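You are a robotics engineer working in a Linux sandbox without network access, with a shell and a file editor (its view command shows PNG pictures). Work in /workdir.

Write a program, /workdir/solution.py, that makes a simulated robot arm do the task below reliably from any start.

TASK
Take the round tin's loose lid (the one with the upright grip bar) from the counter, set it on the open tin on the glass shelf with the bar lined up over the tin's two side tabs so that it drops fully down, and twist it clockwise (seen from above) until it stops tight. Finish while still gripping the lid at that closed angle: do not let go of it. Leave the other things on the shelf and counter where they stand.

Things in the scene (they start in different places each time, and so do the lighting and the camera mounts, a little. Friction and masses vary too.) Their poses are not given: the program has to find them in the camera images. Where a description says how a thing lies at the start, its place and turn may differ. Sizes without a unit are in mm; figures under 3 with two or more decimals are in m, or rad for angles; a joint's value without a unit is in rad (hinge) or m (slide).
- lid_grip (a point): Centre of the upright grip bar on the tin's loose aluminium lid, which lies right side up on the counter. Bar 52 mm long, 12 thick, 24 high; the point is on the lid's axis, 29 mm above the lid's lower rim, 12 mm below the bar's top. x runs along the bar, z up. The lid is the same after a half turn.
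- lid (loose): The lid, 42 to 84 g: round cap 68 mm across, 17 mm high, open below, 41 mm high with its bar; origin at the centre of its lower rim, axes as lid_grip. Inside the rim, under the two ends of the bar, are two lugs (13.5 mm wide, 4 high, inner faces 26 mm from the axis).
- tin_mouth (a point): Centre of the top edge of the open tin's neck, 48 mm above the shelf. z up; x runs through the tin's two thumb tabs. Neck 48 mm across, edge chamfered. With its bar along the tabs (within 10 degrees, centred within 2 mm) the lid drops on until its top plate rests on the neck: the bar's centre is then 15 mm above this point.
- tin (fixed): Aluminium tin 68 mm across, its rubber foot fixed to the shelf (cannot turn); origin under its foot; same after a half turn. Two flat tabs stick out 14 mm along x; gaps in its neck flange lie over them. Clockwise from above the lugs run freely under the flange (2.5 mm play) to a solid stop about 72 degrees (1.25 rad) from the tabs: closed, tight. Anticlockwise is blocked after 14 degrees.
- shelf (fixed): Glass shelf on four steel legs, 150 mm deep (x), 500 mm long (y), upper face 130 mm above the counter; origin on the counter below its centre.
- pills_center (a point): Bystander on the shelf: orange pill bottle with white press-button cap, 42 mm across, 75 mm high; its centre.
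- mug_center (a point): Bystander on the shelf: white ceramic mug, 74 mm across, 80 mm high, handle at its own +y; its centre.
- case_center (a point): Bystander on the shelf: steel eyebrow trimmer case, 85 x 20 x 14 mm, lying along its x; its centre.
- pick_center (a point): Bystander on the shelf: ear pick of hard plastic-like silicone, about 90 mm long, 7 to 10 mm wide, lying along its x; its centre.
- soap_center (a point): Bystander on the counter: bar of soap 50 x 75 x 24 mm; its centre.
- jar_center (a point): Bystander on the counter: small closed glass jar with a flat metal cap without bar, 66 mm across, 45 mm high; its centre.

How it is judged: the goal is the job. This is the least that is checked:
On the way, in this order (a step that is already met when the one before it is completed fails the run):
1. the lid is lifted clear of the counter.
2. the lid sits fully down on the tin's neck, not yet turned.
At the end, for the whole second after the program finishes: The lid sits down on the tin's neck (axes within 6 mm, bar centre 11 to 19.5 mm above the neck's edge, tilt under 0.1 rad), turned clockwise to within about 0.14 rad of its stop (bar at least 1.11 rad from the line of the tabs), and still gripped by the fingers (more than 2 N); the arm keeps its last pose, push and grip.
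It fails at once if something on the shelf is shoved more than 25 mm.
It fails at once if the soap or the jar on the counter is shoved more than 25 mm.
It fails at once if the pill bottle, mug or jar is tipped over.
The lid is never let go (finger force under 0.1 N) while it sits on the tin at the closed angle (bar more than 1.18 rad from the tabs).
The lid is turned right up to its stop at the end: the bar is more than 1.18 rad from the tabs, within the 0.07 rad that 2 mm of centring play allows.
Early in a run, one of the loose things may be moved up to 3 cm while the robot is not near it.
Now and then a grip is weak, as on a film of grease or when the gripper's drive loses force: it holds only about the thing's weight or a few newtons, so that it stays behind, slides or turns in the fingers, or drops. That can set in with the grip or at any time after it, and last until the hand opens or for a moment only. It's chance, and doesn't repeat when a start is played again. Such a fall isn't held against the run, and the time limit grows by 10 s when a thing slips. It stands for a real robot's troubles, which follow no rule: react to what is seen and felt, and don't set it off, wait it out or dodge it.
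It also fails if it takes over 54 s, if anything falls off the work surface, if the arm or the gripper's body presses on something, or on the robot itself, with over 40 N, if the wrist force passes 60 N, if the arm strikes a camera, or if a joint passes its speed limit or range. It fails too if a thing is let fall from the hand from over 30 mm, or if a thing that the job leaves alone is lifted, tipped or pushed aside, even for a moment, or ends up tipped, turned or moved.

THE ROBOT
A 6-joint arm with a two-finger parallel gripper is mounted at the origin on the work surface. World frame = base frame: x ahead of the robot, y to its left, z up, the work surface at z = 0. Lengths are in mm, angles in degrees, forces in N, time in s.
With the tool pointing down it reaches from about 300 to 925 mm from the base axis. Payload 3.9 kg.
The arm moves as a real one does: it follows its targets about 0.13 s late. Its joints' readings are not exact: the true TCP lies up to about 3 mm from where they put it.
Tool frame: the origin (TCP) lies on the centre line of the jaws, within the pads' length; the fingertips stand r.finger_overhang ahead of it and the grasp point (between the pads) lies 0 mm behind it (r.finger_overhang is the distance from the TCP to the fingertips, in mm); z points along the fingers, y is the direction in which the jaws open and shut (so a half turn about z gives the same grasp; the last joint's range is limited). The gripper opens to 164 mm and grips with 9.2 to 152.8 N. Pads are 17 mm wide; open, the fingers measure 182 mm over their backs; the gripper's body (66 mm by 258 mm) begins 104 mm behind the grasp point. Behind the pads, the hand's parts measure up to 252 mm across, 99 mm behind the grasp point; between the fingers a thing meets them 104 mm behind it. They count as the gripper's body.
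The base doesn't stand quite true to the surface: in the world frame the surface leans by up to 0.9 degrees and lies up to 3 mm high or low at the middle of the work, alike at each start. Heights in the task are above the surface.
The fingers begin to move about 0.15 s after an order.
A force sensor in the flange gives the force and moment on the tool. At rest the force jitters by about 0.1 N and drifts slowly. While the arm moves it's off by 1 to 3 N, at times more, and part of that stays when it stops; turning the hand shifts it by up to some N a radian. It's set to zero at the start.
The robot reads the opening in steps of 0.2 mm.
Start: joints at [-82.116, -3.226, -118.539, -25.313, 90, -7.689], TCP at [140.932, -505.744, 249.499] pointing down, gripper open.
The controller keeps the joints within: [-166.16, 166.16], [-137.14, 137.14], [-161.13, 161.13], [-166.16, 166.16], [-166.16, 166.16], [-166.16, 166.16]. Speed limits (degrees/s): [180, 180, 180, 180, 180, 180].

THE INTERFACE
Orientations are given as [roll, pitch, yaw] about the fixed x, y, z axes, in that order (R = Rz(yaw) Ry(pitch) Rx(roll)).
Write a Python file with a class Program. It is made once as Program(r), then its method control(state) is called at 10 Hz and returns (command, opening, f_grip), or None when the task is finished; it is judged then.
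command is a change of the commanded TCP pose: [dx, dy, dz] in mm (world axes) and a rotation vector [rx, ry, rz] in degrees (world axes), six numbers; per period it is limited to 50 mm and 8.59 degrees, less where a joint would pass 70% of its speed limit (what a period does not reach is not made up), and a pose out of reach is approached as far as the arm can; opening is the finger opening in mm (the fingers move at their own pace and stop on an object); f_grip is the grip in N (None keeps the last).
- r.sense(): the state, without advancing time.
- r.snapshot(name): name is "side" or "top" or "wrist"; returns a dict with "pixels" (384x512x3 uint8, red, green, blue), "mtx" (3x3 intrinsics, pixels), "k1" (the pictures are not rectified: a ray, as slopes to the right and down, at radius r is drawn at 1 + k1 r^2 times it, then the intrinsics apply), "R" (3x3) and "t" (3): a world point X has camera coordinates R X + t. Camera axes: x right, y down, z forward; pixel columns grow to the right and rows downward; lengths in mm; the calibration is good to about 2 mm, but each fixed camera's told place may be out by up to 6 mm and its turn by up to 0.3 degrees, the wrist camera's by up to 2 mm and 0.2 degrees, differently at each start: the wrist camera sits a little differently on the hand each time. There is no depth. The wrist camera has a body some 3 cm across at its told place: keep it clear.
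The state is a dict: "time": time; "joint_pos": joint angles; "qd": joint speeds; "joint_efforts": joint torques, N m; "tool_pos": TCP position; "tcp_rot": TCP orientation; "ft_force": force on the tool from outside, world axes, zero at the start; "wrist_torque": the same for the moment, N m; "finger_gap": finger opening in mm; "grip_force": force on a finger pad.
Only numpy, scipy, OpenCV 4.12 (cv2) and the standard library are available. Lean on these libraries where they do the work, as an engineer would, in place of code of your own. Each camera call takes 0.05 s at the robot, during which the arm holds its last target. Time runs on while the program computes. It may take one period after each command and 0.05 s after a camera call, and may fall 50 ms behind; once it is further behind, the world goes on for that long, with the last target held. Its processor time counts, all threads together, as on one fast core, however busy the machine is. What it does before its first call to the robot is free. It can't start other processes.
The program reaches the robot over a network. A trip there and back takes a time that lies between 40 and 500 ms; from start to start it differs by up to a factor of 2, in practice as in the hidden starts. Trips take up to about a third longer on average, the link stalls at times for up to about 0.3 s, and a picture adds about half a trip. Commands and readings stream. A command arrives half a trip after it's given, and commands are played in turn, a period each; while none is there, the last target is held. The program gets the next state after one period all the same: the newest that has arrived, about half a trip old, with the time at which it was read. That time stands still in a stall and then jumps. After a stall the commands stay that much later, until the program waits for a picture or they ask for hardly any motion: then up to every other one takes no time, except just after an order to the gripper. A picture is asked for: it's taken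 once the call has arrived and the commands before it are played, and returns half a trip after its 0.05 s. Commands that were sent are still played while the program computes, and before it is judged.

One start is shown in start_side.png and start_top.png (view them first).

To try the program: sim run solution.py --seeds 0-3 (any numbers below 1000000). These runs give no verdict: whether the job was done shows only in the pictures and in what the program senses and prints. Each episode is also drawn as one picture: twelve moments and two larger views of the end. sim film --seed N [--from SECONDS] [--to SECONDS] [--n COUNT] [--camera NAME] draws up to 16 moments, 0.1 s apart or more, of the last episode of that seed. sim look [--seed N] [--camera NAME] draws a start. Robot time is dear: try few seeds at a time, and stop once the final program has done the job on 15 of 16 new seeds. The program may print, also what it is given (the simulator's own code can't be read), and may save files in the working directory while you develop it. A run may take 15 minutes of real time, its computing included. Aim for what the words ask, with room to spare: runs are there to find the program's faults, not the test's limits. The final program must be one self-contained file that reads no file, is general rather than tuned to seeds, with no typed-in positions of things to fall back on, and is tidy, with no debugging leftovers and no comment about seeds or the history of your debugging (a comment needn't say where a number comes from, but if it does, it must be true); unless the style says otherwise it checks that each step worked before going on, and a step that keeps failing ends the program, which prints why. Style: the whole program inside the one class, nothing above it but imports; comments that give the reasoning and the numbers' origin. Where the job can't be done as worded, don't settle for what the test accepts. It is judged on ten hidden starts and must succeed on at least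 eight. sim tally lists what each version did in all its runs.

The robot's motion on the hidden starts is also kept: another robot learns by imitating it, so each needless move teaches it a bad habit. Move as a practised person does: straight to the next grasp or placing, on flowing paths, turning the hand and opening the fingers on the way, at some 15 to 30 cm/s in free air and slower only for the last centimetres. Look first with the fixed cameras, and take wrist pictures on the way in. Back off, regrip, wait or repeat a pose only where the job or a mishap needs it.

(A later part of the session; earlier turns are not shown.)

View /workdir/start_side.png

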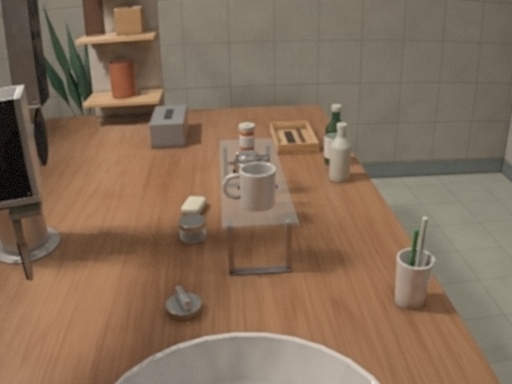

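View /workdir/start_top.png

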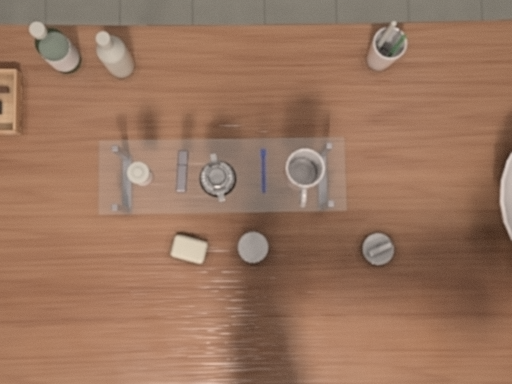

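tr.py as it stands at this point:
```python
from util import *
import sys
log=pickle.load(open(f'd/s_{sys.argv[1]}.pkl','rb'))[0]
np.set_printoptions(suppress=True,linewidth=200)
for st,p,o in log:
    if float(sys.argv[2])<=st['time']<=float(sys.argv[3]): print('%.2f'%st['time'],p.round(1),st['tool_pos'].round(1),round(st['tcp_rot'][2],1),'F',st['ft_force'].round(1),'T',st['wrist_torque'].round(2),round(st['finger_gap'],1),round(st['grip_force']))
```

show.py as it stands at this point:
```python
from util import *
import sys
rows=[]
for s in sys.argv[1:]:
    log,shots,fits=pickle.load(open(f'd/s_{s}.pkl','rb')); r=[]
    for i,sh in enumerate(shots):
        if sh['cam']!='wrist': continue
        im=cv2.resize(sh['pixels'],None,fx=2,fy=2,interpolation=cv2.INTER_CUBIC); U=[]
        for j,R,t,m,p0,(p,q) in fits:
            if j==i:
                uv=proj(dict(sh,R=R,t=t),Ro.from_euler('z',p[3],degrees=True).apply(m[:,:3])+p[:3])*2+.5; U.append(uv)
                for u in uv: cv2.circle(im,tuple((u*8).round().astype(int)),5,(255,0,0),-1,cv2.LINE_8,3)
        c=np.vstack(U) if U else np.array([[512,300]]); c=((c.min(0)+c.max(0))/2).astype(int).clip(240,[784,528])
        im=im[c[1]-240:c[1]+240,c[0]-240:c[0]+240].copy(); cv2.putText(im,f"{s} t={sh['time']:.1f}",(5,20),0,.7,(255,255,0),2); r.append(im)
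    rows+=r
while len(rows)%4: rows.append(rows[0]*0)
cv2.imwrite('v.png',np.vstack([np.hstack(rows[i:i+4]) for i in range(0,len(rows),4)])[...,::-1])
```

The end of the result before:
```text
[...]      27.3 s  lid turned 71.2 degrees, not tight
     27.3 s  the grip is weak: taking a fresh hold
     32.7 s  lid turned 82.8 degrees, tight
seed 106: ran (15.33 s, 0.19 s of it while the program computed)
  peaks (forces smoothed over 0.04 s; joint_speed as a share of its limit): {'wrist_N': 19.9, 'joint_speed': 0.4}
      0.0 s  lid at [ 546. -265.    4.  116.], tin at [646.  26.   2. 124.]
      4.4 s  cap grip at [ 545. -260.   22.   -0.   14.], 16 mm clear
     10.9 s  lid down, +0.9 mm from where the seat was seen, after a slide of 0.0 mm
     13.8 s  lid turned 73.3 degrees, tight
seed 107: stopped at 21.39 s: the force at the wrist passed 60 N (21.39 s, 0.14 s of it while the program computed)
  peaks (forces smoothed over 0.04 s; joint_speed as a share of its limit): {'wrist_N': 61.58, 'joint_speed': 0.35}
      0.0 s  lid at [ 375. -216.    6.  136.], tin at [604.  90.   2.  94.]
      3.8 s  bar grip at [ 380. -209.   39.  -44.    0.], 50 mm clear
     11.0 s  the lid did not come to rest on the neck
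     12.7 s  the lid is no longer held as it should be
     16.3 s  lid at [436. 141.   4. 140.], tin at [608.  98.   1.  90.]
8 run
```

```bash
cd /workdir; sed -n '/^seed 105/,/^seed 106/p;/^seed 107/,$p' last.txt; python3 tr.py 107 3.6 22 | awk 'NR%2' | cut -c1-170; python3 show.py 105 107
```

```bash
cd /workdir; python3 tr.py 105 5.8 33 | awk 'NR%2' | cut -c1-170
```

View /workdir/v.png

```text
seed 105: ran (34.23 s, 0.19 s of it while the program computed)
  peaks (forces smoothed over 0.04 s; joint_speed as a share of its limit): {'wrist_N': 21.81, 'joint_speed': 0.48}
  printed:
    TAG ab86ff
      0.0 s  lid at [467. 294.   4.  40.], tin at [615. 135.   2.   8.]
      0.0 s     shelf [615.  -26.    2.3   0. ]
      4.4 s     fit lid [471.6  312.16   5.29   1.39] 0.53
      4.4 s     bar 43.5
      5.2 s     fit lid [472.01 311.68   3.75   0.2 ] 0.50
      5.2 s     bar 44.0
      6.2 s  bar grip at [465. 305.  40.  44.  32.], 13 mm clear
      6.7 s     fit lid [  9.43  -0.13 -36.15   0.21] 0.29
      8.8 s     fit lid [ 10.13   0.11 -37.65   1.04] 0.14
      8.8 s     fit tin [609.35 129.54   0.68   7.77] 0.19
     12.3 s  the lid did not come to rest on the neck
     14.1 s     fit lid [ 12.06   0.04 -33.85  -0.26] 0.14
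     14.1 s     fit tin [609.71 129.85  -0.35   7.69] 0.17
     17.5 s  lid down, -1.8 mm from where the seat was seen, after a slide of 0.0 mm
     21.5 s     fit lid [  9.98   0.   -33.25   0.19] 0.19
     21.5 s     bar 11.0
     21.5 s  lid turned 71.1 degrees, not tight
     21.5 s  the grip is weak: taking a fresh hold
     22.6 s     fit lid [ 10.75   0.13 -31.87  10.45] 0.21
     27.3 s     fit lid [ 10.47  -0.99 -36.24  -0.02] 0.20
     27.3 s     bar 11.5
     27.3 s  lid turned 71.2 degrees, not tight
     27.3 s  the grip is weak: taking a fresh hold
     28.3 s     fit lid [  9.53  -0.72 -35.01  11.1 ] 0.20
     32.7 s     fit lid [  9.07  -0.56 -36.04   0.7 ] 0.19
     32.7 s  lid turned 82.8 degrees, tight
seed 106: ran (15.33 s, 0.19 s of it while the program computed)
seed 107: stopped at 21.39 s: the force at the wrist passed 60 N (21.39 s, 0.14 s of it while the program computed)
  peaks (forces smoothed over 0.04 s; joint_speed as a share of its limit): {'wrist_N': 61.58, 'joint_speed': 0.35}
  printed:
    TAG be118f
      0.0 s  lid at [ 375. -216.    6.  136.], tin at [604.  90.   2.  94.]
      0.0 s     shelf [615.  -70.    2.3   1.8]
      2.9 s     fit lid [ 379.69 -208.64    5.83    1.2 ] 0.55
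      2.9 s     bar 136.0
      3.8 s  bar grip at [ 380. -209.   39.  -44.    0.], 50 mm clear
      4.4 s     fit lid [ -0.52   1.36 -33.27  -0.8 ] 0.34
      7.3 s     fit lid [  0.34   1.25 -35.85  -1.19] 0.17
      7.3 s     fit tin [608.12  97.55   0.9   89.65] 0.22
     11.0 s  the lid did not come to rest on the neck
     12.7 s  the lid is no longer held as it should be
     13.1 s     fit lid [ 334.69 -253.64    5.68    0.  ] -0.00
     16.3 s  lid at [436. 141.   4. 140.], tin at [608.  98.   1.  90.]
     16.3 s     shelf [615.  -70.    2.3   1.8]
     20.0 s     fit lid [435.56 152.01   9.55   0.81] 0.47
     20.0 s     bar 177.0
     20.0 s     shelf [619.  -70.    2.3   1.5]
     20.6 s     fit lid [435.   151.48  10.1   -0.6 ] 0.44
     20.6 s     bar 177.0
     20.6 s     shelf [618.  -70.    2.3   1.2]
seed 100 drawn, picture: /workdir/pics/film_26_100.png
seed 101 drawn, picture: /workdir/pics/film_26_101.png
seed 102 drawn, picture: /workdir/pics/film_26_102.png
seed 103 drawn, picture: /workdir/pics/film_26_103.png
seed 104 drawn, picture: /workdir/pics/film_26_104.png
seed 105 drawn, picture: /workdir/pics/film_26_105.png
seed 105 drawn, picture: /workdir/pics/film_26_105.png
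seed 106 drawn, picture: /workdir/pics/film_26_106.png
seed 106 drawn, picture: /workdir/pics/film_26_106.png
seed 107 drawn, picture: /workdir/pics/film_26_107.png
8 run
3.61 [ 379.7 -208.6   39.9  -44.     0. ] [ 379.5 -210.1   60.7] -44.0 F [2.  1.8 0.3] T [ 0.04  0.02 -0.1 ] 39.9 0
3.81 [ 379.7 -208.6   38.8  -44.     0. ] [ 379.8 -209.    47. ] -44.0 F [1.5 1.7 0.3] T [-0.    0.07 -0.11] 39.9 0
4.01 [ 379.7 -208.6   38.8  -44.     0. ] [ 379.8 -208.9   40.9] -44.0 F [1.6 1.9 0.1] T [-0.02  0.04 -0.1 ] 39.9 0
4.22 [ 379.7 -208.6   38.8  -44.     0. ] [ 379.8 -208.9   39.2] -44.0 F [1.6 2.  0.2] T [-0.02  0.04 -0.1 ] 36.7 0
4.41 [ 379.7 -208.6   44.1  -44.     0. ] [ 379.8 -208.8   39.1] -44.0 F [1.4 1.3 1.4] T [-0.02  0.14 -0.09] 11.7 40
4.90 [ 382.6 -205.8   73.8  -42.1    0. ] [ 378.7 -207.9   40.7] -44.0 F [ 1.   1.6 -2.2] T [-0.    0.06 -0.1 ] 11.7 40
5.10 [ 398.1 -189.4  120.   -32.     0. ] [ 380.4 -206.4   61.9] -43.0 F [ 0.6  1.2 -1.1] T [-0.1   0.08 -0.12] 11.7 40
5.30 [ 419.6 -164.7  160.9  -17.4    0. ] [ 391.8 -195.8  101.8] -36.0 F [ 0.8  1.4 -0.5] T [-0.11  0.08 -0.12] 11.7 40
5.49 [ 440.7 -138.7  193.9   -2.4    0. ] [ 410.8 -175.   143.2] -23.4 F [ 1.7  1.8 -0.1] T [-0.04  0.02 -0.11] 11.7 40
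5.70 [ 461.3 -112.   221.3   12.5    0. ] [ 432.7 -148.4  180.7] -8.0 F [ 2.1  2.5 -0.7] T [-0.03  0.01 -0.13] 11.7 40
5.90 [481.6 -84.8 243.5  27.4   0. ] [ 453.3 -121.9  210. ] 6.9 F [ 0.8  3.9 -1.1] T [-0.05 -0.   -0.11] 11.7 40
6.09 [501.7 -57.4 259.2  42.3   0. ] [472.9 -96.1 233.8] 21.2 F [ 0.2  4.2 -0.2] T [-0.04 -0.   -0.09] 11.7 40
6.30 [521.6 -29.6 267.8  57.2   0. ] [493.8 -67.6 253.2] 36.8 F [-1.4  5.  -0.2] T [-0.03 -0.02 -0.08] 11.7 40
6.49 [541.2  -1.4 269.2  72.1   0. ] [512.9 -41.2 264.1] 51.0 F [-1.4  4.8 -0.2] T [-0.04 -0.01 -0.04] 11.7 40
6.70 [559.1  25.  264.4  85.9   0. ] [533.4 -12.  268.5] 66.6 F [-1.7  5.7  0.1] T [-0.08 -0.06 -0.02] 11.7 40
6.90 [569.2  40.2 259.4  93.8   0. ] [551.7  15.4 265.5] 80.9 F [-0.9  5.3 -0.1] T [ 0.03 -0.11  0.06] 11.7 40
7.10 [571.3  42.9 258.1  93.8   0. ] [564.3  34.7 260.2] 90.9 F [-2.1  7.  -0.9] T [ 0.09 -0.14  0.06] 11.9 4
7.42 [578.2  51.9 253.9  93.3   0. ] [569.9  41.3 258.8] 93.7 F [-3.4  3.8 -0.2] T [-0.09 -0.02  0.06] 11.7 40
7.62 [589.9  68.  246.   92.    0. ] [575.5  48.1 255.7] 93.5 F [-3.2  4.5 -0.4] T [-0.1  -0.    0.07] 11.7 40
7.83 [601.3  85.  235.2  90.6   0. ] [586.3  62.6 248.8] 92.4 F [-2.6  3.8  0.3] T [-0.09 -0.05  0.07] 11.7 40
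8.02 [607.9  95.5 223.9  89.8   0. ] [597.1  78.3 239.6] 91.2 F [-3.1  4.7 -0.3] T [-0.02 -0.07  0.02] 11.7 40
8.22 [609.4  98.  216.7  89.7   0. ] [605.8  92.  227.9] 90.1 F [-2.1  5.2 -0.5] T [ 0.   -0.1   0.06] 11.7 40
8.42 [609.5  98.1 215.2  89.6   0. ] [609.8  97.  220.4] 89.7 F [-2.4  4.4 -0.1] T [-0.04 -0.09  0.06] 11.7 40
8.62 [609.5  98.1 213.2  89.6   0. ] [609.8  97.8 216. ] 89.7 F [-2.8  5.5 -0.5] T [-0.06 -0.03  0.07] 11.7 22
8.82 [609.5  98.1 211.2  89.6   0. ] [609.7  97.9 214.3] 89.6 F [-2.6  5.4  0.1] T [-0.09 -0.06  0.07] 11.7 22
9.01 [609.5  98.1 209.2  89.6   0. ] [609.6  97.9 212.3] 89.6 F [-2.5  5.2 -0. ] T [-0.08 -0.05  0.09] 11.7 22
9.22 [609.5  98.1 207.2  89.6   0. ] [609.5  97.9 210.1] 89.7 F [-2.7  5.5  0.1] T [-0.07 -0.04  0.09] 11.7 22
9.42 [609.5  98.1 205.2  89.6   0. ] [609.5  97.9 208.1] 89.6 F [-2.4  6.  -0.2] T [-0.07 -0.05  0.1 ] 11.7 22
9.62 [609.5  98.1 203.2  89.6   0. ] [609.5  97.9 206. ] 89.7 F [-2.3  5.2  0.2] T [-0.07 -0.04  0.09] 11.7 22
9.82 [609.7  97.7 202.2  89.6   0. ] [610.   98.  204.7] 89.7 F [-3.3  5.8  4.6] T [-0.07  0.13  0.06] 11.9 10
10.02 [610.   97.4 201.2  89.6   0. ] [610.5  98.  203.8] 89.7 F [-1.7  5.9  2.3] T [-0.06 -0.17  0.07] 11.9 8
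10.22 [610.   97.4 199.2  89.6   0. ] [609.6  98.  201.6] 89.7 F [-2.2  5.4  0.5] T [-0.08 -0.06  0.08] 11.9 4
10.42 [610.   97.4 197.2  89.6   0. ] [609.8  97.7 199.9] 89.7 F [-2.8  5.2  0.7] T [-0.06 -0.01  0.06] 11.9 4
10.62 [610.   97.4 195.2  89.6   0. ] [609.9  97.4 198.1] 89.7 F [-3.1  5.3  0.5] T [-0.07  0.01  0.06] 11.9 4
10.82 [610.   97.4 193.2  89.6   0. ] [610.   97.3 196. ] 89.6 F [-2.6  5.4  1.1] T [-0.09 -0.02  0.08] 11.9 4
11.02 [609.9  97.4 194.4  89.6   0. ] [610.   97.3 194.1] 89.6 F [-2.4  5.4  0.7] T [-0.06 -0.    0.08] 11.9 4
11.22 [609.6  97.  206.8  89.7   0. ] [610.4  97.3 193.6] 89.6 F [-1.   5.4  5.6] T [-0.07 -0.29  0.08] 11.9 4
11.43 [606.   91.6 227.2  90.1   0. ] [608.9  97.  200.3] 89.7 F [-2.3  5.8 -1.4] T [-0.03 -0.05  0.08] 11.9 4
11.62 [596.9  77.9 242.8  91.    0. ] [607.5  93.7 219.8] 89.9 F [-1.3  6.2  0.1] T [ 0.   -0.07  0.09] 6.5 0
11.82 [585.   61.1 252.4  92.2   0. ] [600.9  83.4 237.3] 90.6 F [-2.6  5.2 -1. ] T [ 0.   -0.01  0.08] 0.4 0
12.03 [574.2  46.7 257.6  93.3   0. ] [590.   66.8 250.1] 91.8 F [-2.9  5.2 -0.1] T [-0.07 -0.05  0.11] 0.4 0
12.22 [569.2  40.2 259.4  93.8   0. ] [578.5  51.8 256.2] 92.9 F [-3.2  5.5 -0.6] T [-0.1   0.01  0.1 ] 0.4 0
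12.43 [571.3  43.  258.2  93.5   0. ] [570.9  42.1 259.1] 93.6 F [-3.3  4.9  0.3] T [-0.12  0.01  0.09] 0.4 0
12.74 [571.3  43.  258.2  93.5   0. ] [569.3  40.8 258.6] 93.7 F [-2.1  4.9 -0.1] T [-0.07 -0.01  0.11] 0.4 0
12.95 [571.3  43.  258.2  93.5   0. ] [570.8  42.4 258. ] 93.5 F [-2.6  5.2 -0.2] T [-0.05 -0.06  0.08] 9.8 0
13.28 [572.3  21.1 258.2  88.1   0. ] [571.3  42.7 258.2] 93.5 F [-3.   6.8  0.3] T [ 0.07 -0.05  0.09] 39.7 0
13.47 [570.3 -25.6 258.   77.1   0. ] [572.2  28.9 258.3] 90.0 F [-3.6  7.7  1.4] T [ 0.1  -0.06  0.08] 39.9 0
13.67 [561.9 -78.6 257.7  64.8   0. ] [572.6  -6.2 258.6] 81.6 F [-2.   6.5 -0.5] T [ 0.06 -0.06  0.07] 39.9 0
13.86 [ 547.7 -130.4  257.2   52.8    0. ] [567.3 -55.1 258.3] 70.3 F [-0.6  5.9  0.3] T [-0.07 -0.06  0.07] 39.9 0
14.07 [ 527.8 -180.3  256.7   41.     0. ] [ 555.1 -109.7  257.9] 57.7 F [-0.1  5.2 -1.2] T [-0.08 -0.06 -0.  ] 39.9 0
14.28 [ 503.  -227.9  256.1   29.3    0. ] [ 536.7 -162.6  257.5] 45.3 F [0.2 6.6 0.1] T [-0.1  -0.04 -0.04] 39.9 0
14.47 [ 473.4 -272.7  255.5   17.6    0. ] [ 514.7 -209.3  256.9] 34.1 F [ 0.8  5.1 -0.2] T [-0.07 -0.03 -0.05] 39.9 0
14.68 [ 439.4 -314.4  254.8    6.     0. ] [ 485.7 -257.2  256.3] 21.9 F [0.7 5.2 0.2] T [-0.1  -0.   -0.11] 39.9 0
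14.88 [ 401.6 -352.4  254.1   -5.7    0. ] [ 453.3 -300.2  255.6] 10.2 F [ 1.4  4.6 -0.2] T [-0.09 -0.01 -0.11] 39.9 0
15.07 [ 360.2 -386.7  253.3  -17.5    0. ] [ 418.3 -338.1  255. ] -1.0 F [1.6 4.8 1.2] T [-0.09 -0.   -0.13] 39.9 0
15.28 [ 315.8 -416.9  252.5  -29.4    0. ] [ 376.5 -375.5  254.2] -13.2 F [3.2 3.6 1.2] T [-0.08  0.03 -0.11] 39.9 0
15.47 [ 269.  -443.2  251.6  -41.4    0. ] [ 333.1 -407.2  253.4] -25.0 F [2.2 2.9 1.8] T [-0.07  0.   -0.12] 39.9 0
15.67 [ 220.3 -466.   250.8  -53.5    0. ] [ 289.  -434.   252.7] -36.5 F [ 2.2  2.1 -0.1] T [-0.05  0.03 -0.11] 39.9 0
15.87 [ 172.4 -486.7  249.9  -65.6    0. ] [ 241.  -458.3  251.8] -48.5 F [ 3.2  1.9 -0.2] T [-0.05  0.03 -0.14] 39.9 0
16.07 [ 145.3 -501.6  249.4  -73.     0. ] [ 192.4 -479.7  251.2] -60.7 F [0.5 0.  0.8] T [-0.08  0.1  -0.12] 39.9 0
16.27 [ 149.2 -503.1  249.3  -74.     0. ] [ 154.6 -496.6  249.8] -70.5 F [-0.3 -0.8  0.2] T [-0.07  0.2  -0.07] 39.9 0
16.60 [ 180.9 -491.4  249.   -72.3    0. ] [ 145.1 -504.4  249.5] -74.2 F [-0.5 -0.   0.2] T [-0.07  0.19 -0.05] 39.9 0
16.79 [ 228.  -467.5  248.   -69.8    0. ] [ 168.5 -497.2  249.6] -73.0 F [-0.9  0.2 -0.4] T [-0.11  0.16 -0.03] 39.9 0
16.99 [ 272.4 -437.4  246.5  -67.5    0. ] [ 210.2 -478.6  249.1] -70.8 F [-0.2 -0.5 -0.6] T [-0.07  0.   -0.02] 39.9 0
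17.20 [ 312.8 -402.   244.4  -65.1    0. ] [ 257.2 -449.9  247.7] -68.3 F [0.5 0.3 0.1] T [-0.06 -0.04 -0.02] 39.9 0
17.40 [ 348.8 -362.2  241.9  -62.9    0. ] [ 299.1 -416.3  245.9] -66.0 F [1.  0.4 1.2] T [-0.02  0.01 -0.04] 39.9 0
17.59 [ 380.  -318.6  238.9  -60.6    0. ] [ 335.4 -379.7  243.6] -63.8 F [ 1.5 -0.5  0.4] T [-0.02 -0.01 -0.03] 39.9 0
17.80 [ 406.1 -271.8  235.3  -58.4    0. ] [ 370.  -335.7  240.7] -61.4 F [ 1.3  0.1 -1.1] T [-0.02 -0.02 -0.04] 39.9 0
18.00 [ 426.8 -222.4  231.1  -56.2    0. ] [ 398.  -289.9  237.3] -59.2 F [2.  0.8 1. ] T [-0.02 -0.01 -0.05] 39.9 0
18.19 [ 441.8 -171.1  226.2  -53.9    0. ] [ 419.9 -243.4  233.6] -57.1 F [ 1.4  0.6 -0.5] T [-0.    0.   -0.04] 39.9 0
18.39 [ 451.2 -118.5  220.5  -51.7    0. ] [ 437.3 -192.7  229. ] -54.8 F [1.6 1.  0.1] T [-0.01  0.01 -0.07] 39.9 0
18.60 [455.  -65.4 213.6 -49.4   0. ] [ 449.5 -138.3  223.4] -52.5 F [ 1.3  0.8 -0.3] T [-0.   -0.01 -0.05] 39.9 0
18.80 [453.4 -12.4 205.2 -47.1   0. ] [455.3 -85.2 216.9] -50.2 F [2.3 1.2 0.2] T [-0.01  0.01 -0.07] 39.9 0
18.99 [447.3  39.9 194.5 -44.8   0. ] [455.8 -34.2 209.5] -48.0 F [1.4 1.8 0.4] T [ 0.01 -0.   -0.08] 39.9 0
19.19 [438.6  90.8 179.7 -42.4   0. ] [451.7  18.6 200.3] -45.7 F [ 3.2  1.1 -0.5] T [ 0.01  0.01 -0.08] 39.9 0
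19.39 [434.3 131.1 160.3 -40.5   0. ] [444.   70.2 187.5] -43.4 F [3.2 2.  0.4] T [ 0.03  0.05 -0.07] 39.9 0
19.57 [436.  141.  146.3 -40.    0. ] [437.8 111.1 172. ] -41.4 F [0.5 2.7 0.7] T [ 0.1   0.07 -0.09] 39.9 0
20.10 [436.  141.4 130.6 -38.6   0. ] [436.6 140.8 149.9] -40.0 F [1.6 1.8 1.4] T [-0.01  0.06 -0.11] 39.9 0
20.30 [435.8 144.9 107.4 -27.    0. ] [436.4 141.  137. ] -39.4 F [1.3 1.5 1.5] T [-0.03  0.05 -0.12] 39.9 0
20.62 [435.8 145.8  96.2 -23.8   0. ] [435.6 144.3 108.4] -27.9 F [1.7 2.2 0.1] T [-0.02  0.08 -0.09] 39.9 0
20.82 [435.4 148.5  78.  -14.1   0. ] [436.1 145.3 100.3] -25.2 F [1.3 2.1 0.3] T [-0.03  0.04 -0.11] 39.9 0
21.02 [435.  151.5  59.3  -3.    0. ] [436.  147.2  84.8] -18.2 F [ 1.6  2.6 -0.1] T [-0.05  0.02 -0.14] 39.9 0
21.23 [435.  151.5  46.3  -3.    0. ] [435.4 150.4  65.7] -6.3 F [1.7 3.3 1.4] T [-0.02  0.07 -0.08] 39.9 0
```

```text
5.87 [463.9 303.8  42.1  44.   32. ] [458.7 298.2  57. ] 43.9 F [-6.7 -7.7 -3.3] T [-0.56  0.72 -0.22] 39.9 0
6.08 [464.8 304.7  39.6  44.   32. ] [462.6 302.8  45.5] 44.0 F [-7.3 -7.  -3.2] T [-0.57  0.72 -0.2 ] 39.9 0
6.28 [464.8 304.7  39.6  44.   32. ] [464.4 304.3  41. ] 44.0 F [-7.  -8.  -3.1] T [-0.55  0.72 -0.23] 39.9 0
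6.47 [464.8 304.7  39.6  44.   32. ] [464.8 304.6  39.9] 44.0 F [-7.4 -7.6 -3.2] T [-0.54  0.73 -0.22] 34.1 0
6.67 [464.8 304.7  44.5  44.   32. ] [464.9 304.6  39.9] 44.0 F [-7.5 -7.9 -2.9] T [-0.5   0.74 -0.22] 11.7 40
7.03 [465.7 302.7  72.3  43.6  32. ] [465.3 304.6  41.4] 44.0 F [-7.1 -7.1 -4.4] T [-0.64  0.79 -0.22] 11.7 40
7.23 [470.7 290.1 119.2  41.   32. ] [465.3 304.3  58.8] 43.9 F [-7.6 -6.9 -4.9] T [-0.63  0.84 -0.18] 11.7 40
7.43 [478.5 269.1 165.6  36.7  32. ] [468.9 297.2  98.4] 42.4 F [-7.  -7.1 -3.6] T [-0.57  0.83 -0.19] 11.7 40
7.62 [487.7 242.9 209.1  31.4  32. ] [475.6 280.6 143.6] 39.0 F [-7.3 -6.2 -3.9] T [-0.51  0.84 -0.22] 11.7 40
7.83 [498.4 211.  248.2  24.9  32. ] [483.5 255.6 189.4] 33.9 F [-8.4 -5.7 -3.9] T [-0.45  0.89 -0.22] 11.7 40
8.03 [512.1 168.5 271.7  16.3  32. ] [493.4 226.4 230.4] 27.9 F [-6.9 -4.9 -3.1] T [-0.35  0.96 -0.19] 11.7 40
8.23 [522.4 135.3 266.1   9.6  32. ] [505.6 189.  262.2] 20.3 F [-8.  -4.5 -2.9] T [-0.2   0.96 -0.2 ] 11.7 40
8.43 [524.7 127.5 262.1   8.   32. ] [517.8 149.8 269.1] 12.4 F [-8.4 -4.7 -3.1] T [-0.18  1.08 -0.27] 11.7 40
8.78 [532.8 128.3 259.7   8.   32. ] [524.6 127.9 262.4] 8.1 F [-8.3 -3.6 -3.2] T [-0.01  1.11 -0.24] 11.7 40
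8.98 [549.8 128.6 253.8   7.9  32. ] [528.8 127.9 260.2] 8.0 F [-8.8 -3.  -3.1] T [-0.01  1.12 -0.21] 11.7 40
9.18 [571.9 128.8 244.4   7.9  32. ] [541.7 128.2 256.7] 7.9 F [-9.  -3.4 -3.3] T [ 0.01  1.1  -0.22] 11.7 40
9.38 [591.1 128.6 232.7   7.8  32. ] [562.6 128.1 248.6] 7.8 F [-7.5 -3.1 -3.3] T [ 0.02  1.07 -0.22] 11.7 40
9.58 [599.1 128.4 222.5   7.8  32. ] [583.  128.  237.9] 7.7 F [-7.5 -3.2 -3.6] T [ 0.01  1.04 -0.21] 11.7 40
9.78 [600.  128.4 217.8   7.8  32. ] [595.6 127.9 227.1] 7.7 F [-7.9 -3.8 -3.5] T [ 0.02  1.04 -0.23] 11.7 40
9.98 [600.  128.4 216.8   7.8  32. ] [599.6 128.1 219.7] 7.7 F [-7.9 -2.9 -3.7] T [-0.    1.08 -0.22] 11.7 22
10.18 [600.  128.4 214.8   7.8  32. ] [600.3 128.2 218.2] 7.8 F [-8.  -3.3 -3.4] T [ 0.02  1.08 -0.21] 11.7 22
10.38 [600.  128.4 212.8   7.8  32. ] [600.6 128.2 216.7] 7.8 F [-8.  -3.3 -3.3] T [ 0.01  1.09 -0.22] 11.7 22
10.57 [600.  128.4 210.8   7.8  32. ] [600.2 128.2 214.3] 7.8 F [-8.5 -3.2 -2.7] T [-0.09  1.17 -0.26] 11.7 22
10.78 [600.  128.4 208.8   7.8  32. ] [600.1 128.2 212.2] 7.8 F [-8.1 -3.5 -3.3] T [-0.03  1.14 -0.23] 11.7 22
10.97 [600.  128.4 206.8   7.8  32. ] [600.  128.2 210.1] 7.8 F [-8.2 -3.4 -3.2] T [-0.02  1.13 -0.23] 11.7 22
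11.12 [600.  128.4 204.8   7.8  32. ] [600.  128.2 208.6] 7.8 F [-8.1 -3.3 -3.1] T [-0.02  1.13 -0.24] 11.7 22
11.38 [600.  128.4 202.8   7.8  32. ] [600.  128.2 206.3] 7.8 F [-7.8 -3.2 -3. ] T [-0.   1.1 -0.2] 11.7 22
11.57 [600.  128.4 200.8   7.8  32. ] [600.  128.2 205.5] 7.8 F [-8.  -3.1 -2.6] T [-0.05  1.13 -0.23] 11.9 10
11.72 [600.  128.4 198.8   7.8  32. ] [600.1 128.2 204.1] 7.8 F [-8.  -3.2 -2.3] T [ 0.01  1.03 -0.21] 11.9 10
11.97 [600.  128.4 196.8   7.8  32. ] [600.1 128.2 201.7] 7.8 F [-7.8 -2.6 -1.9] T [-0.    0.94 -0.23] 11.9 10
12.17 [600.  128.4 194.8   7.8  32. ] [600.  128.2 199.7] 7.8 F [-7.9 -3.1 -2.3] T [-0.01  0.94 -0.25] 11.9 10
12.38 [599.9 128.4 202.3   7.8  32. ] [600.  128.2 197.6] 7.8 F [-7.6 -3.3 -2.2] T [-0.05  0.95 -0.23] 11.9 10
12.47 [597.  128.4 220.7   7.8  32. ] [600.  128.2 196.6] 7.8 F [-8.  -3.6 -2. ] T [-0.04  0.94 -0.26] 11.9 10
12.78 [583.6 128.5 239.5   7.8  32. ] [598.9 128.1 198.8] 7.8 F [-8.  -2.9 -4.8] T [ 0.01  1.19 -0.21] 11.9 16
12.97 [563.4 128.5 251.2   7.9  32. ] [597.5 127.9 214.5] 7.8 F [-7.7 -3.  -4.1] T [ 0.03  1.05 -0.22] 11.9 16
13.18 [541.7 128.1 258.3   7.9  32. ] [588.3 127.9 235.3] 7.8 F [-8.3 -3.1 -3.3] T [ 0.02  1.02 -0.21] 11.9 16
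13.38 [527.9 127.6 261.5   8.   32. ] [569.  128.  249.4] 7.9 F [-7.9 -3.3 -3.4] T [ 0.02  1.07 -0.21] 11.9 16
13.57 [524.7 127.5 262.1   8.   32. ] [548.5 127.7 257.4] 7.9 F [-8.2 -2.5 -2.8] T [-0.    1.14 -0.2 ] 11.9 16
14.09 [532.9 127.8 259.4   8.   32. ] [524.9 127.3 262.3] 8.0 F [-8.  -3.2 -3.2] T [ 0.02  1.13 -0.21] 11.9 16
14.28 [549.5 128.2 252.6   7.9  32. ] [528.4 127.6 260.2] 8.0 F [-8.8 -2.9 -3.6] T [ 0.01  1.11 -0.21] 11.9 16
14.48 [571.  128.4 242.2   7.8  32. ] [541.4 128.3 256. ] 7.9 F [-8.9 -3.4 -3.6] T [ 0.02  1.1  -0.22] 11.9 16
14.68 [589.3 128.3 229.5   7.7  32. ] [560.9 128.2 247.2] 7.8 F [-9.2 -3.  -2.8] T [ 0.01  1.07 -0.23] 11.9 16
14.89 [596.9 128.2 219.1   7.7  32. ] [581.5 128.2 235.2] 7.7 F [-7.8 -3.4 -3.1] T [-0.    1.02 -0.22] 11.9 16
15.08 [597.8 128.2 214.5   7.7  32. ] [593.5 128.1 223.8] 7.7 F [-7.8 -3.5 -3.9] T [ 0.02  1.06 -0.22] 11.9 16
15.28 [597.8 128.2 213.5   7.7  32. ] [597.3 128.  216.6] 7.7 F [-7.8 -2.8 -3.1] T [-0.   1.1 -0.2] 11.9 16
15.48 [597.8 128.2 211.5   7.7  32. ] [598.  128.1 214.9] 7.7 F [-8.3 -3.  -3.3] T [ 0.    1.09 -0.22] 11.9 16
15.69 [597.8 128.2 209.5   7.7  32. ] [598.3 128.1 213.3] 7.7 F [-8.5 -2.8 -3.3] T [ 0.02  1.07 -0.22] 11.9 16
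15.88 [597.8 128.2 207.5   7.7  32. ] [598. 128. 211.] 7.7 F [-8.4 -3.4 -3.2] T [ 0.02  1.07 -0.22] 11.9 16
16.08 [597.8 128.2 205.5   7.7  32. ] [597.9 128.  208.7] 7.7 F [-7.6 -3.2 -2.8] T [ 0.02  1.09 -0.21] 11.9 16
16.29 [597.8 128.2 203.5   7.7  32. ] [597.8 128.  206.6] 7.7 F [-8.1 -3.4 -3.2] T [ 0.02  1.09 -0.22] 11.9 16
16.49 [597.8 128.2 201.5   7.7  32. ] [597.8 128.  204.6] 7.7 F [-7.9 -3.1 -2.8] T [ 0.    1.09 -0.22] 11.9 16
16.69 [597.8 128.2 199.5   7.7  32. ] [597.8 128.  202.6] 7.7 F [-8.3 -3.  -3.3] T [ 0.01  1.1  -0.21] 11.9 10
16.89 [597.8 128.2 197.5   7.7  32. ] [597.8 128.  200.6] 7.7 F [-7.9 -3.2 -3.1] T [ 0.01  1.1  -0.21] 11.9 10
17.08 [597.8 128.2 195.5   7.7  32. ] [597.8 128.  198.7] 7.7 F [-8.2 -2.9 -3. ] T [ 0.02  1.1  -0.21] 11.9 10
17.28 [597.8 128.2 193.5   7.7  32. ] [597.8 128.  196.7] 7.7 F [-7.8 -3.3 -2.8] T [ 0.02  1.05 -0.22] 11.9 10
17.48 [597.8 128.2 194.    7.7  32. ] [598.3 128.1 195.7] 7.7 F [-8.8 -3.1  4.1] T [ 0.14  0.26 -0.22] 11.9 13
17.68 [597.7 129.1 194.2   3.2  32. ] [598.9 128.1 195.5] 7.7 F [-9.8 -3.   7.8] T [ 0.2  -0.18 -0.2 ] 11.9 15
17.84 [597.7 131.3 194.3  -7.3  32. ] [598.5 128.  195.5] 6.6 F [-7.2 -3.2  8.7] T [ 0.24 -0.72 -0.16] 11.9 16
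18.09 [598.4 134.  194.5 -20.3  32. ] [598.5 129.1 195.4] -2.0 F [-7.4 -3.6  9. ] T [ 0.03 -0.68 -0.27] 11.9 16
18.28 [599.6 136.4 194.7 -33.3  32. ] [598.9 131.  195.2] -13.6 F [-7.7 -2.4  9.5] T [-0.25 -0.64 -0.31] 11.9 16
18.49 [601.3 138.5 194.9 -46.3  32. ] [600.  133.5 195.1] -27.1 F [-7.  -0.6  9. ] T [-0.33 -0.45 -0.29] 11.9 16
18.69 [602.7 139.7 195.1 -54.6  32. ] [601.7 135.9 195.1] -40.1 F [-5.8  0.8  8.3] T [-0.36 -0.24 -0.25] 11.9 16
18.88 [603.2 140.  195.2 -57.6  32. ] [602.9 137.1 195. ] -50.6 F [-5.2 -0.   6.3] T [-0.55  0.14 -0.45] 11.9 15
19.09 [603.5 140.2 195.3 -59.2  32. ] [603.4 137.9 195.1] -56.2 F [-4.2  0.4  4. ] T [-0.31  0.22 -0.37] 11.9 16
19.28 [603.8 140.4 195.4 -60.8  32. ] [603.6 138.1 195.1] -58.3 F [-4.1  0.8  4.5] T [-0.26  0.33 -0.4 ] 11.9 16
19.48 [604.1 140.5 195.5 -62.4  32. ] [603.8 138.3 195.1] -60.0 F [-4.2  0.   4. ] T [-0.24  0.39 -0.42] 11.9 16
19.68 [604.4 140.7 195.5 -64.   32. ] [603.9 138.5 195.1] -61.6 F [-5.1 -0.4  2.4] T [-0.08  0.59 -0.47] 11.9 16
19.88 [604.7 140.8 195.6 -65.6  32. ] [603.9 138.6 195.2] -63.1 F [-6.9  0.1  2.4] T [-0.19  1.16 -0.69] 11.9 16
19.99 [605.  141.  195.6 -67.2  32. ] [604.  138.6 195.2] -64.0 F [-7.3  0.1  2.9] T [-0.33  1.31 -0.79] 12.2 16
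20.28 [605.3 141.1 195.7 -68.8  32. ] [604.3 138.7 195.3] -65.9 F [-9.5 -1.5  4.5] T [-0.61  1.65 -1.04] 12.6 16
20.48 [605.6 141.2 195.8 -70.4  32. ] [604.6 138.7 195.4] -67.5 F [-9.9 -1.4  5.4] T [-0.85  1.89 -1.18] 12.8 16
20.68 [605.9 141.3 195.9 -72.   32. ] [604.9 138.7 195.5] -69.0 F [-10.8  -2.6   5.7] T [-1.05  2.09 -1.33] 13.2 16
20.88 [606.3 141.4 196.1 -73.6  32. ] [605.2 138.7 195.7] -70.6 F [-11.4  -2.8   6.7] T [-1.35  2.22 -1.44] 13.9 16
21.08 [606.4 141.5 196.1 -74.4  32. ] [605.5 138.8 195.9] -72.2 F [-12.3  -3.4   7.1] T [-1.54  2.32 -1.57] 14.3 16
21.29 [606.4 141.5 196.1 -74.4  32. ] [605.9 139.  196.3] -73.8 F [-11.5  -3.2   7.4] T [-1.57  2.35 -1.54] 15.0 16
21.49 [605.9 141.3 196.1 -71.9  32. ] [606.  139.1 196.4] -74.3 F [-11.4  -3.3   8.1] T [-1.63  2.36 -1.54] 15.0 16
21.99 [604.1 140.5 196.1 -62.4  32. ] [606.3 139.2 196.3] -73.3 F [-15.5  -2.9  12.2] T [-2.26  3.29 -2.25] 15.0 16
22.19 [601.6 138.8 196.1 -47.9  32. ] [605.6 139.  196. ] -66.5 F [-9.8 -1.9  7. ] T [-1.16  2.17 -1.44] 13.0 15
22.38 [600.2 137.3 196.1 -38.5  32. ] [603.4 138.3 195.4] -54.7 F [-7.2 -1.4  0.8] T [-0.35  1.35 -1.01] 11.9 15
22.59 [599.9 136.9 196.1 -35.9  32. ] [601.  137.2 195.6] -42.4 F [-5.5  0.8 -2.4] T [ 0.47  0.91 -0.37] 11.9 16
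23.11 [599.9 136.9 196.1 -35.9  32. ] [599.9 136.5 196.2] -35.9 F [-5.8 -0.1 -4. ] T [ 0.49  1.   -0.37] 11.9 16
23.31 [601.  136.2 197.1 -35.9  32. ] [599.9 136.8 196.3] -35.9 F [-5.3  1.4 -3.3] T [ 0.81  0.85 -0.15] 34.1 0
23.51 [602.1 135.5 198.  -35.9  32. ] [600.  136.5 196.3] -35.9 F [-5.3  1.2 -3.1] T [ 0.81  0.84 -0.16] 39.9 0
23.71 [602.1 135.5 198.  -35.9  32. ] [601.5 135.4 197.1] -35.9 F [-5.6  1.1 -3. ] T [ 0.82  0.82 -0.16] 39.9 0
23.91 [602.1 135.5 198.  -35.9  32. ] [602.  135.2 197.9] -35.9 F [-6.2  1.3 -3.2] T [ 0.82  0.81 -0.18] 19.1 0
24.11 [602.6 136.1 198.  -40.4  32. ] [602.  135.1 198. ] -35.9 F [-6.4  0.2 -3.9] T [ 0.62  0.94 -0.31] 11.7 40
24.31 [603.8 137.2 197.9 -50.7  32. ] [602.6 135.1 198. ] -38.2 F [-5.   1.4 -3.2] T [ 0.81  0.76 -0.15] 11.9 22
24.50 [604.6 137.8 197.9 -56.2  32. ] [603.5 135.6 197.7] -44.8 F [-5.1  0.1 -2.3] T [ 0.56  0.81 -0.3 ] 11.9 10
24.71 [604.9 137.9 197.8 -58.2  32. ] [604.4 136.6 197.6] -53.4 F [-3.9  1.2 -3.6] T [ 0.74  0.88 -0.34] 11.9 10
24.91 [605.1 138.1 197.7 -59.8  32. ] [604.7 136.9 197.6] -57.2 F [-4.1  1.1 -4. ] T [ 0.82  0.86 -0.35] 11.9 10
25.11 [605.3 138.2 197.7 -61.4  32. ] [604.9 137.3 197.7] -59.0 F [-5.2  0.6 -3.3] T [ 0.59  1.11 -0.54] 11.9 10
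25.29 [605.5 138.3 197.6 -63.   32. ] [605.  137.7 197.8] -60.5 F [-6.8 -0.  -3.3] T [ 0.55  1.42 -0.68] 11.9 10
25.51 [605.8 138.4 197.5 -64.6  32. ] [605.3 138.  198.2] -62.2 F [-7.9  0.2 -3.1] T [ 0.45  1.64 -0.83] 12.2 10
25.70 [606.  138.5 197.5 -66.2  32. ] [605.6 138.1 198.3] -63.7 F [-8.   0.3 -1.9] T [ 0.38  1.76 -0.88] 12.6 10
25.91 [606.3 138.6 197.5 -67.8  32. ] [605.9 138.3 198.3] -65.4 F [-7.6  0.2 -1.8] T [ 0.43  1.67 -0.83] 12.8 10
26.10 [606.5 138.7 197.4 -69.4  32. ] [606.1 138.5 198.3] -66.9 F [-7.1  0.3 -1.8] T [ 0.49  1.61 -0.79] 13.0 10
26.31 [606.8 138.8 197.4 -71.   32. ] [606.4 138.6 198.3] -68.6 F [-7.   0.2 -1.8] T [ 0.45  1.58 -0.77] 13.5 10
26.50 [607.  138.9 197.4 -72.6  32. ] [606.6 138.6 198.3] -70.1 F [-6.6 -0.1 -1.4] T [ 0.34  1.56 -0.78] 13.9 10
26.70 [607.3 139.  197.4 -74.2  32. ] [606.8 138.7 198.2] -71.7 F [-7.4 -0.7 -1.8] T [ 0.31  1.57 -0.81] 14.3 10
26.91 [607.4 139.  197.3 -75.   32. ] [607.1 138.7 198.3] -73.4 F [-7.1 -0.3 -2.3] T [ 0.18  1.61 -0.86] 14.8 10
27.11 [607.4 139.  197.3 -75.   32. ] [607.2 138.9 198.4] -74.7 F [-7.7 -1.8 -1.3] T [-0.04  1.74 -0.98] 15.4 10
27.31 [607.  138.9 197.3 -72.5  32. ] [607.2 139.  198.4] -74.9 F [-7.9 -1.7 -0.8] T [-0.08  1.75 -1.  ] 15.4 10
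27.69 [605.5 138.3 197.3 -63.   32. ] [607.5 139.1 198.2] -74.0 F [-12.3  -1.7   3. ] T [-0.73  2.62 -1.66] 15.2 11
27.88 [603.6 137.  197.3 -48.5  32. ] [607.4 138.7 198.2] -67.9 F [-9.4 -0.8  0.6] T [-0.14  2.04 -1.22] 13.9 10
28.09 [602.5 135.9 197.3 -39.   32. ] [605.7 138.3 197.7] -54.9 F [-8.1 -0.6 -3.4] T [ 0.2   1.93 -1.07] 12.8 10
28.28 [602.2 135.5 197.3 -36.4  32. ] [604.  136.7 198.4] -43.4 F [-8.7 -2.3 -2.5] T [-0.09  1.81 -1.01] 12.4 10
28.64 [602.2 135.5 197.3 -36.4  32. ] [603.  135.4 199. ] -36.6 F [-8.1 -2.6 -3.9] T [-0.19  1.7  -0.96] 12.2 10
28.83 [602.2 135.5 198.  -36.4  32. ] [603.  136.3 198.9] -36.5 F [-5.   1.4 -3.5] T [ 0.83  0.86 -0.14] 33.0 0
29.04 [602.2 135.5 198.  -36.4  32. ] [602.5 135.8 198.1] -36.4 F [-5.   1.6 -3.6] T [ 0.82  0.86 -0.14] 39.9 0
29.23 [602.2 135.5 198.  -36.4  32. ] [602.4 135.5 197.9] -36.4 F [-5.1  1.3 -3.2] T [ 0.82  0.85 -0.16] 34.9 0
29.43 [602.3 135.7 198.  -37.9  32. ] [602.2 135.3 198. ] -36.4 F [-6.1  0.4 -2.9] T [ 0.53  0.96 -0.33] 11.7 40
29.64 [603.2 136.7 198.  -45.4  32. ] [602. 135. 198.] -36.9 F [-5.3  2.3  0.8] T [ 0.61  0.38 -0.06] 11.9 22
29.83 [604.3 137.6 198.  -54.3  32. ] [602.7 134.9 197.9] -41.3 F [-4.2  1.8  2. ] T [ 0.37  0.34 -0.13] 11.9 22
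30.04 [604.8 137.9 198.  -57.5  32. ] [604.  136.1 197.8] -50.6 F [-3.7  2.5  0.1] T [ 0.56  0.23 -0.08] 11.9 22
30.23 [605.  138.  198.  -59.1  32. ] [604.4 136.7 197.8] -55.8 F [-3.1  1.8 -0.5] T [ 0.75  0.29 -0.08] 11.9 22
30.43 [605.2 138.1 198.  -60.7  32. ] [604.6 137.  197.8] -58.1 F [-3.1  1.7 -1.2] T [ 0.64  0.46 -0.19] 11.9 22
30.63 [605.4 138.3 198.  -62.3  32. ] [604.7 137.3 197.9] -59.8 F [-4.1 -0.5 -2.4] T [ 0.39  0.95 -0.51] 11.9 22
30.84 [605.7 138.4 198.  -63.9  32. ] [604.7 137.6 197.9] -61.5 F [-8.8 -1.  -2.8] T [ 0.21  1.99 -0.98] 11.9 22
31.04 [605.9 138.5 198.  -65.5  32. ] [604.7 137.9 197.9] -63.0 F [-12.   -1.9   0.7] T [-0.28  2.64 -1.36] 11.9 22
31.23 [606.1 138.6 198.  -67.1  32. ] [605.  137.9 198. ] -64.5 F [-13.4  -1.2   2.1] T [-0.37  2.89 -1.36] 11.9 23
31.44 [606.3 138.7 198.1 -68.7  32. ] [605.2 138.  198.1] -66.2 F [-13.5  -1.6   2.2] T [-0.44  2.78 -1.29] 12.4 23
31.63 [606.6 138.7 198.1 -70.3  32. ] [605.6 138.  198.4] -67.7 F [-12.5  -1.7   2.6] T [-0.54  2.66 -1.18] 12.6 24
31.83 [606.8 138.8 198.2 -71.9  32. ] [605.9 138.  198.6] -69.3 F [-11.9  -1.7   2.2] T [-0.55  2.55 -1.1 ] 13.0 24
32.04 [607.1 138.9 198.2 -73.5  32. ] [606.2 138.1 198.7] -71.0 F [-10.8  -1.6   2.3] T [-0.62  2.3  -0.95] 13.2 25
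32.23 [607.3 139.  198.3 -75.1  32. ] [606.5 138.2 198.9] -72.5 F [-9.1 -2.1  1.2] T [-0.82  1.81 -0.69] 13.7 25
32.42 [607.3 139.  198.3 -75.1  32. ] [606.9 138.3 199.2] -74.0 F [-8.3 -3.2  0.6] T [-0.72  1.74 -0.54] 14.1 26
32.63 [607.3 139.  198.3 -75.1  32. ] [607.  138.4 199.2] -74.8 F [-7.5 -3.8  0. ] T [-0.77  1.59 -0.02] 13.9 46
```

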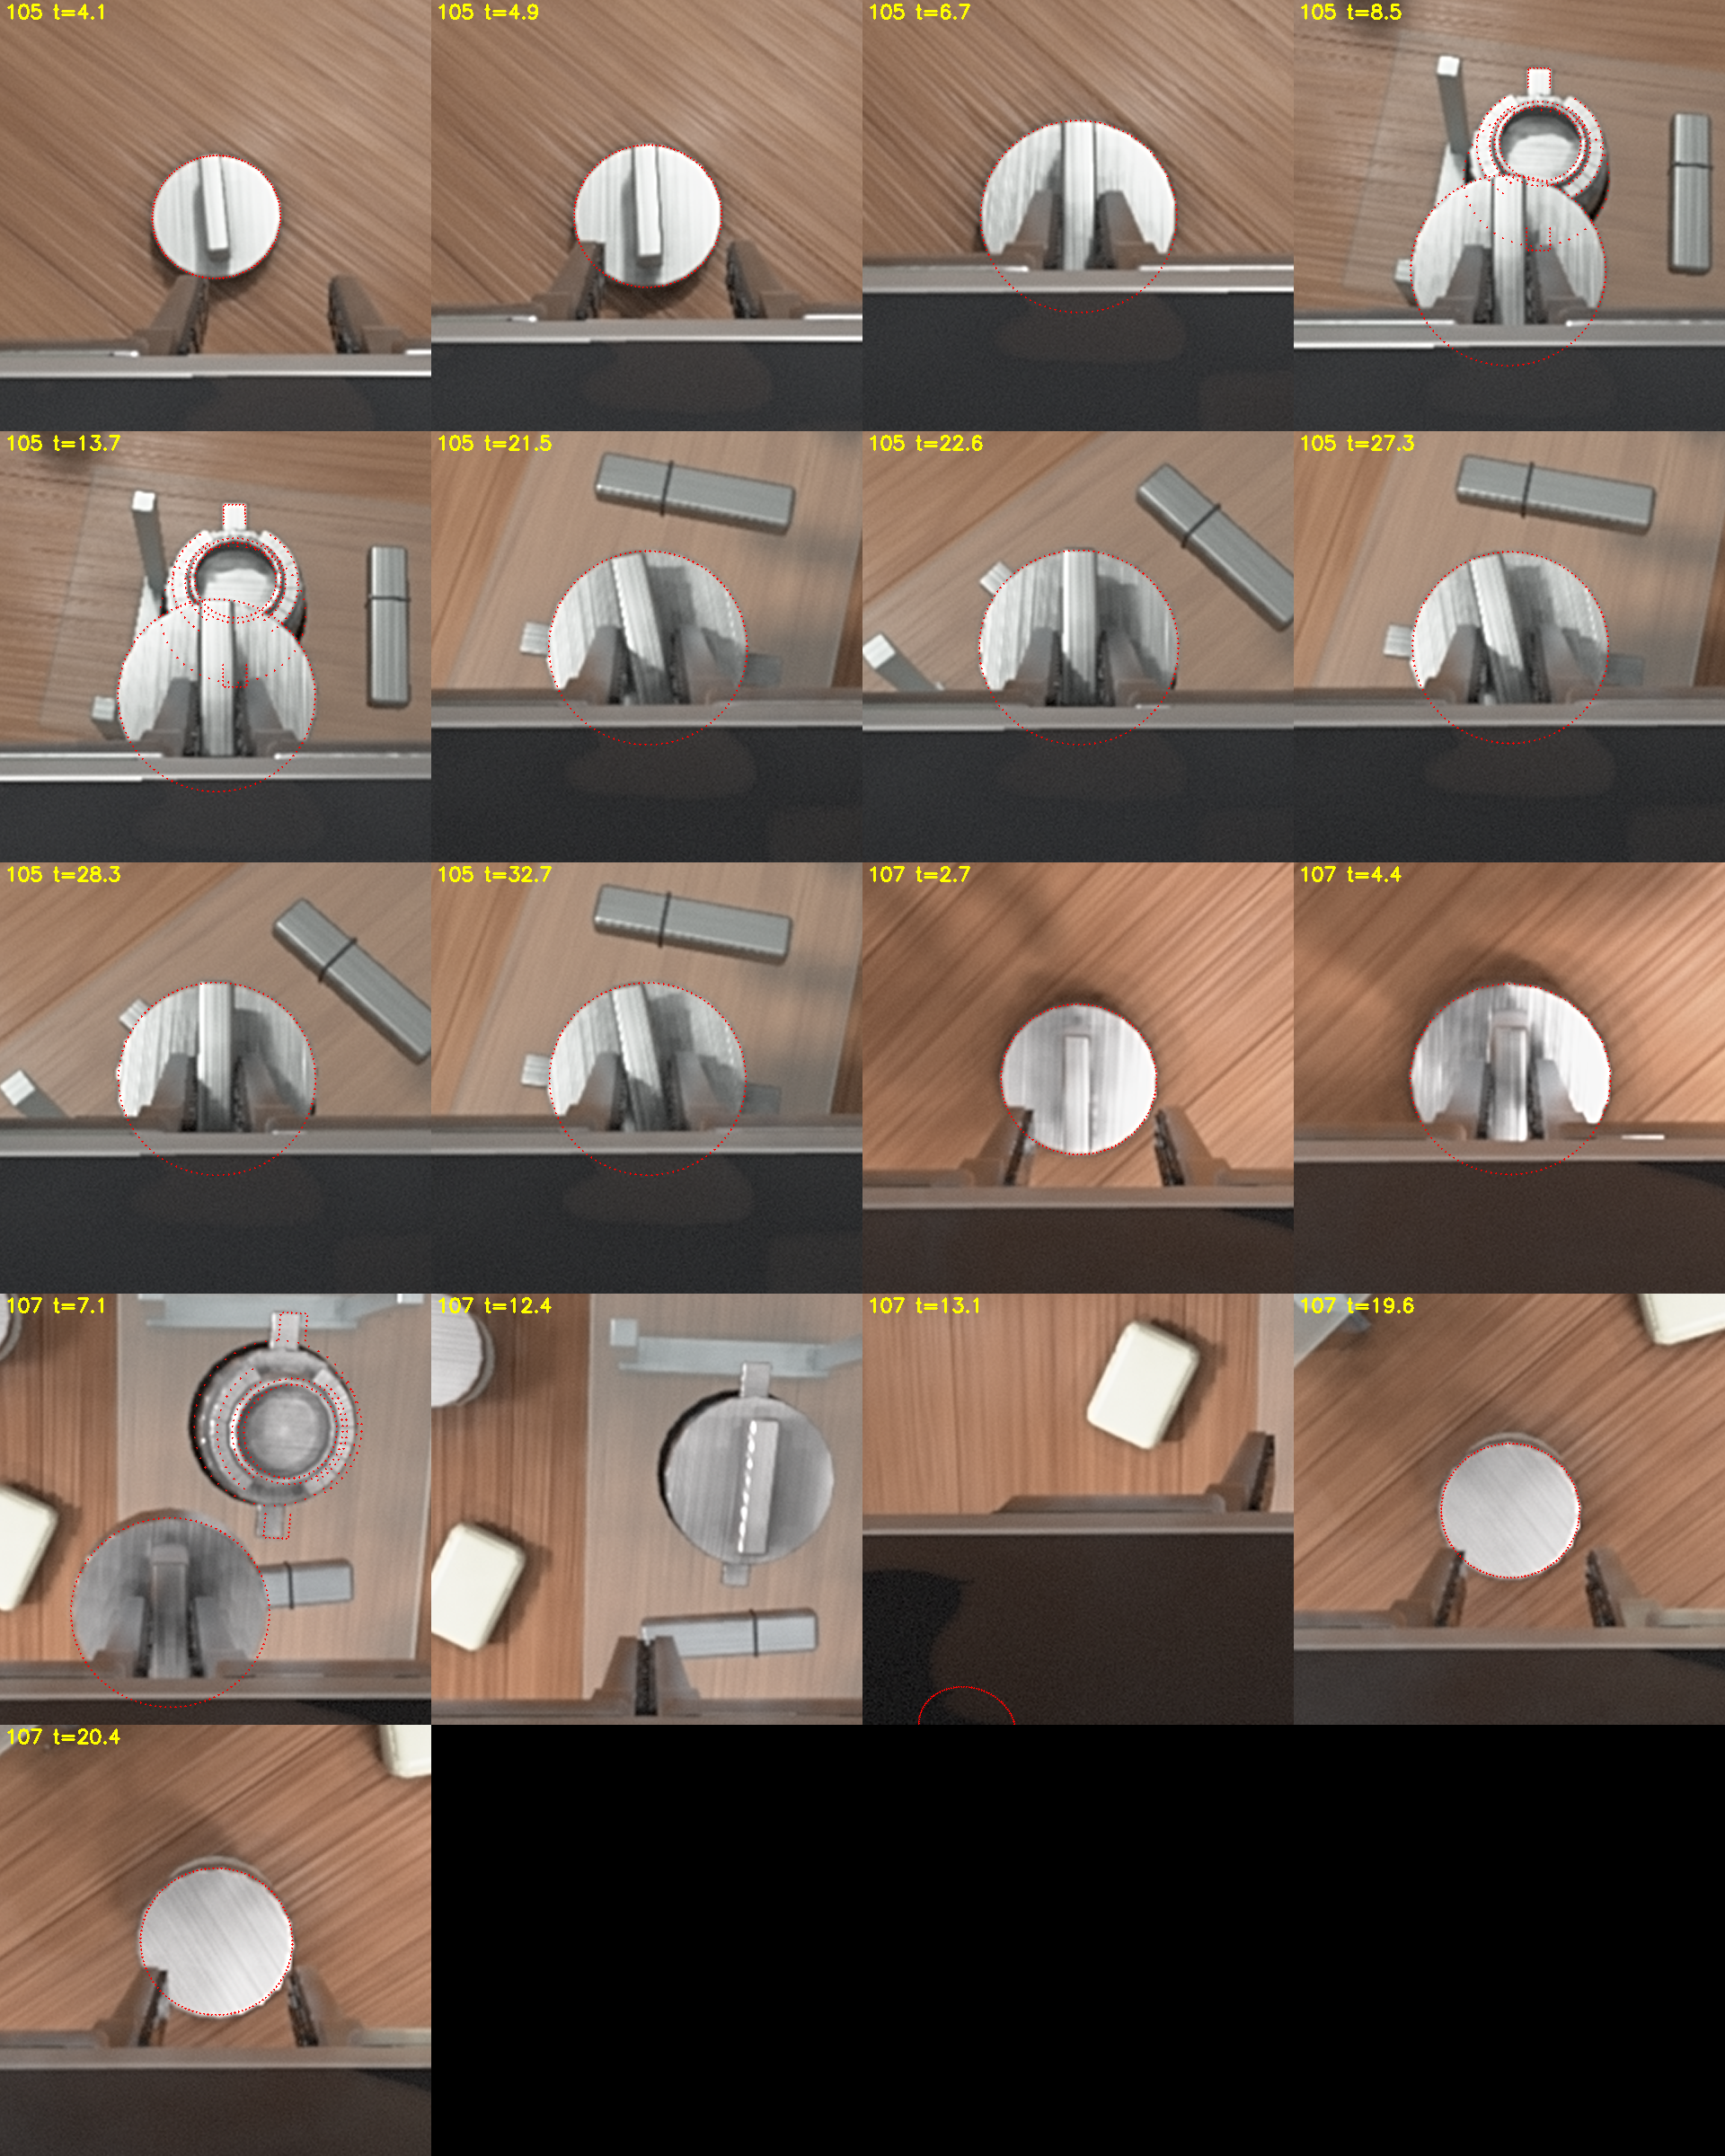

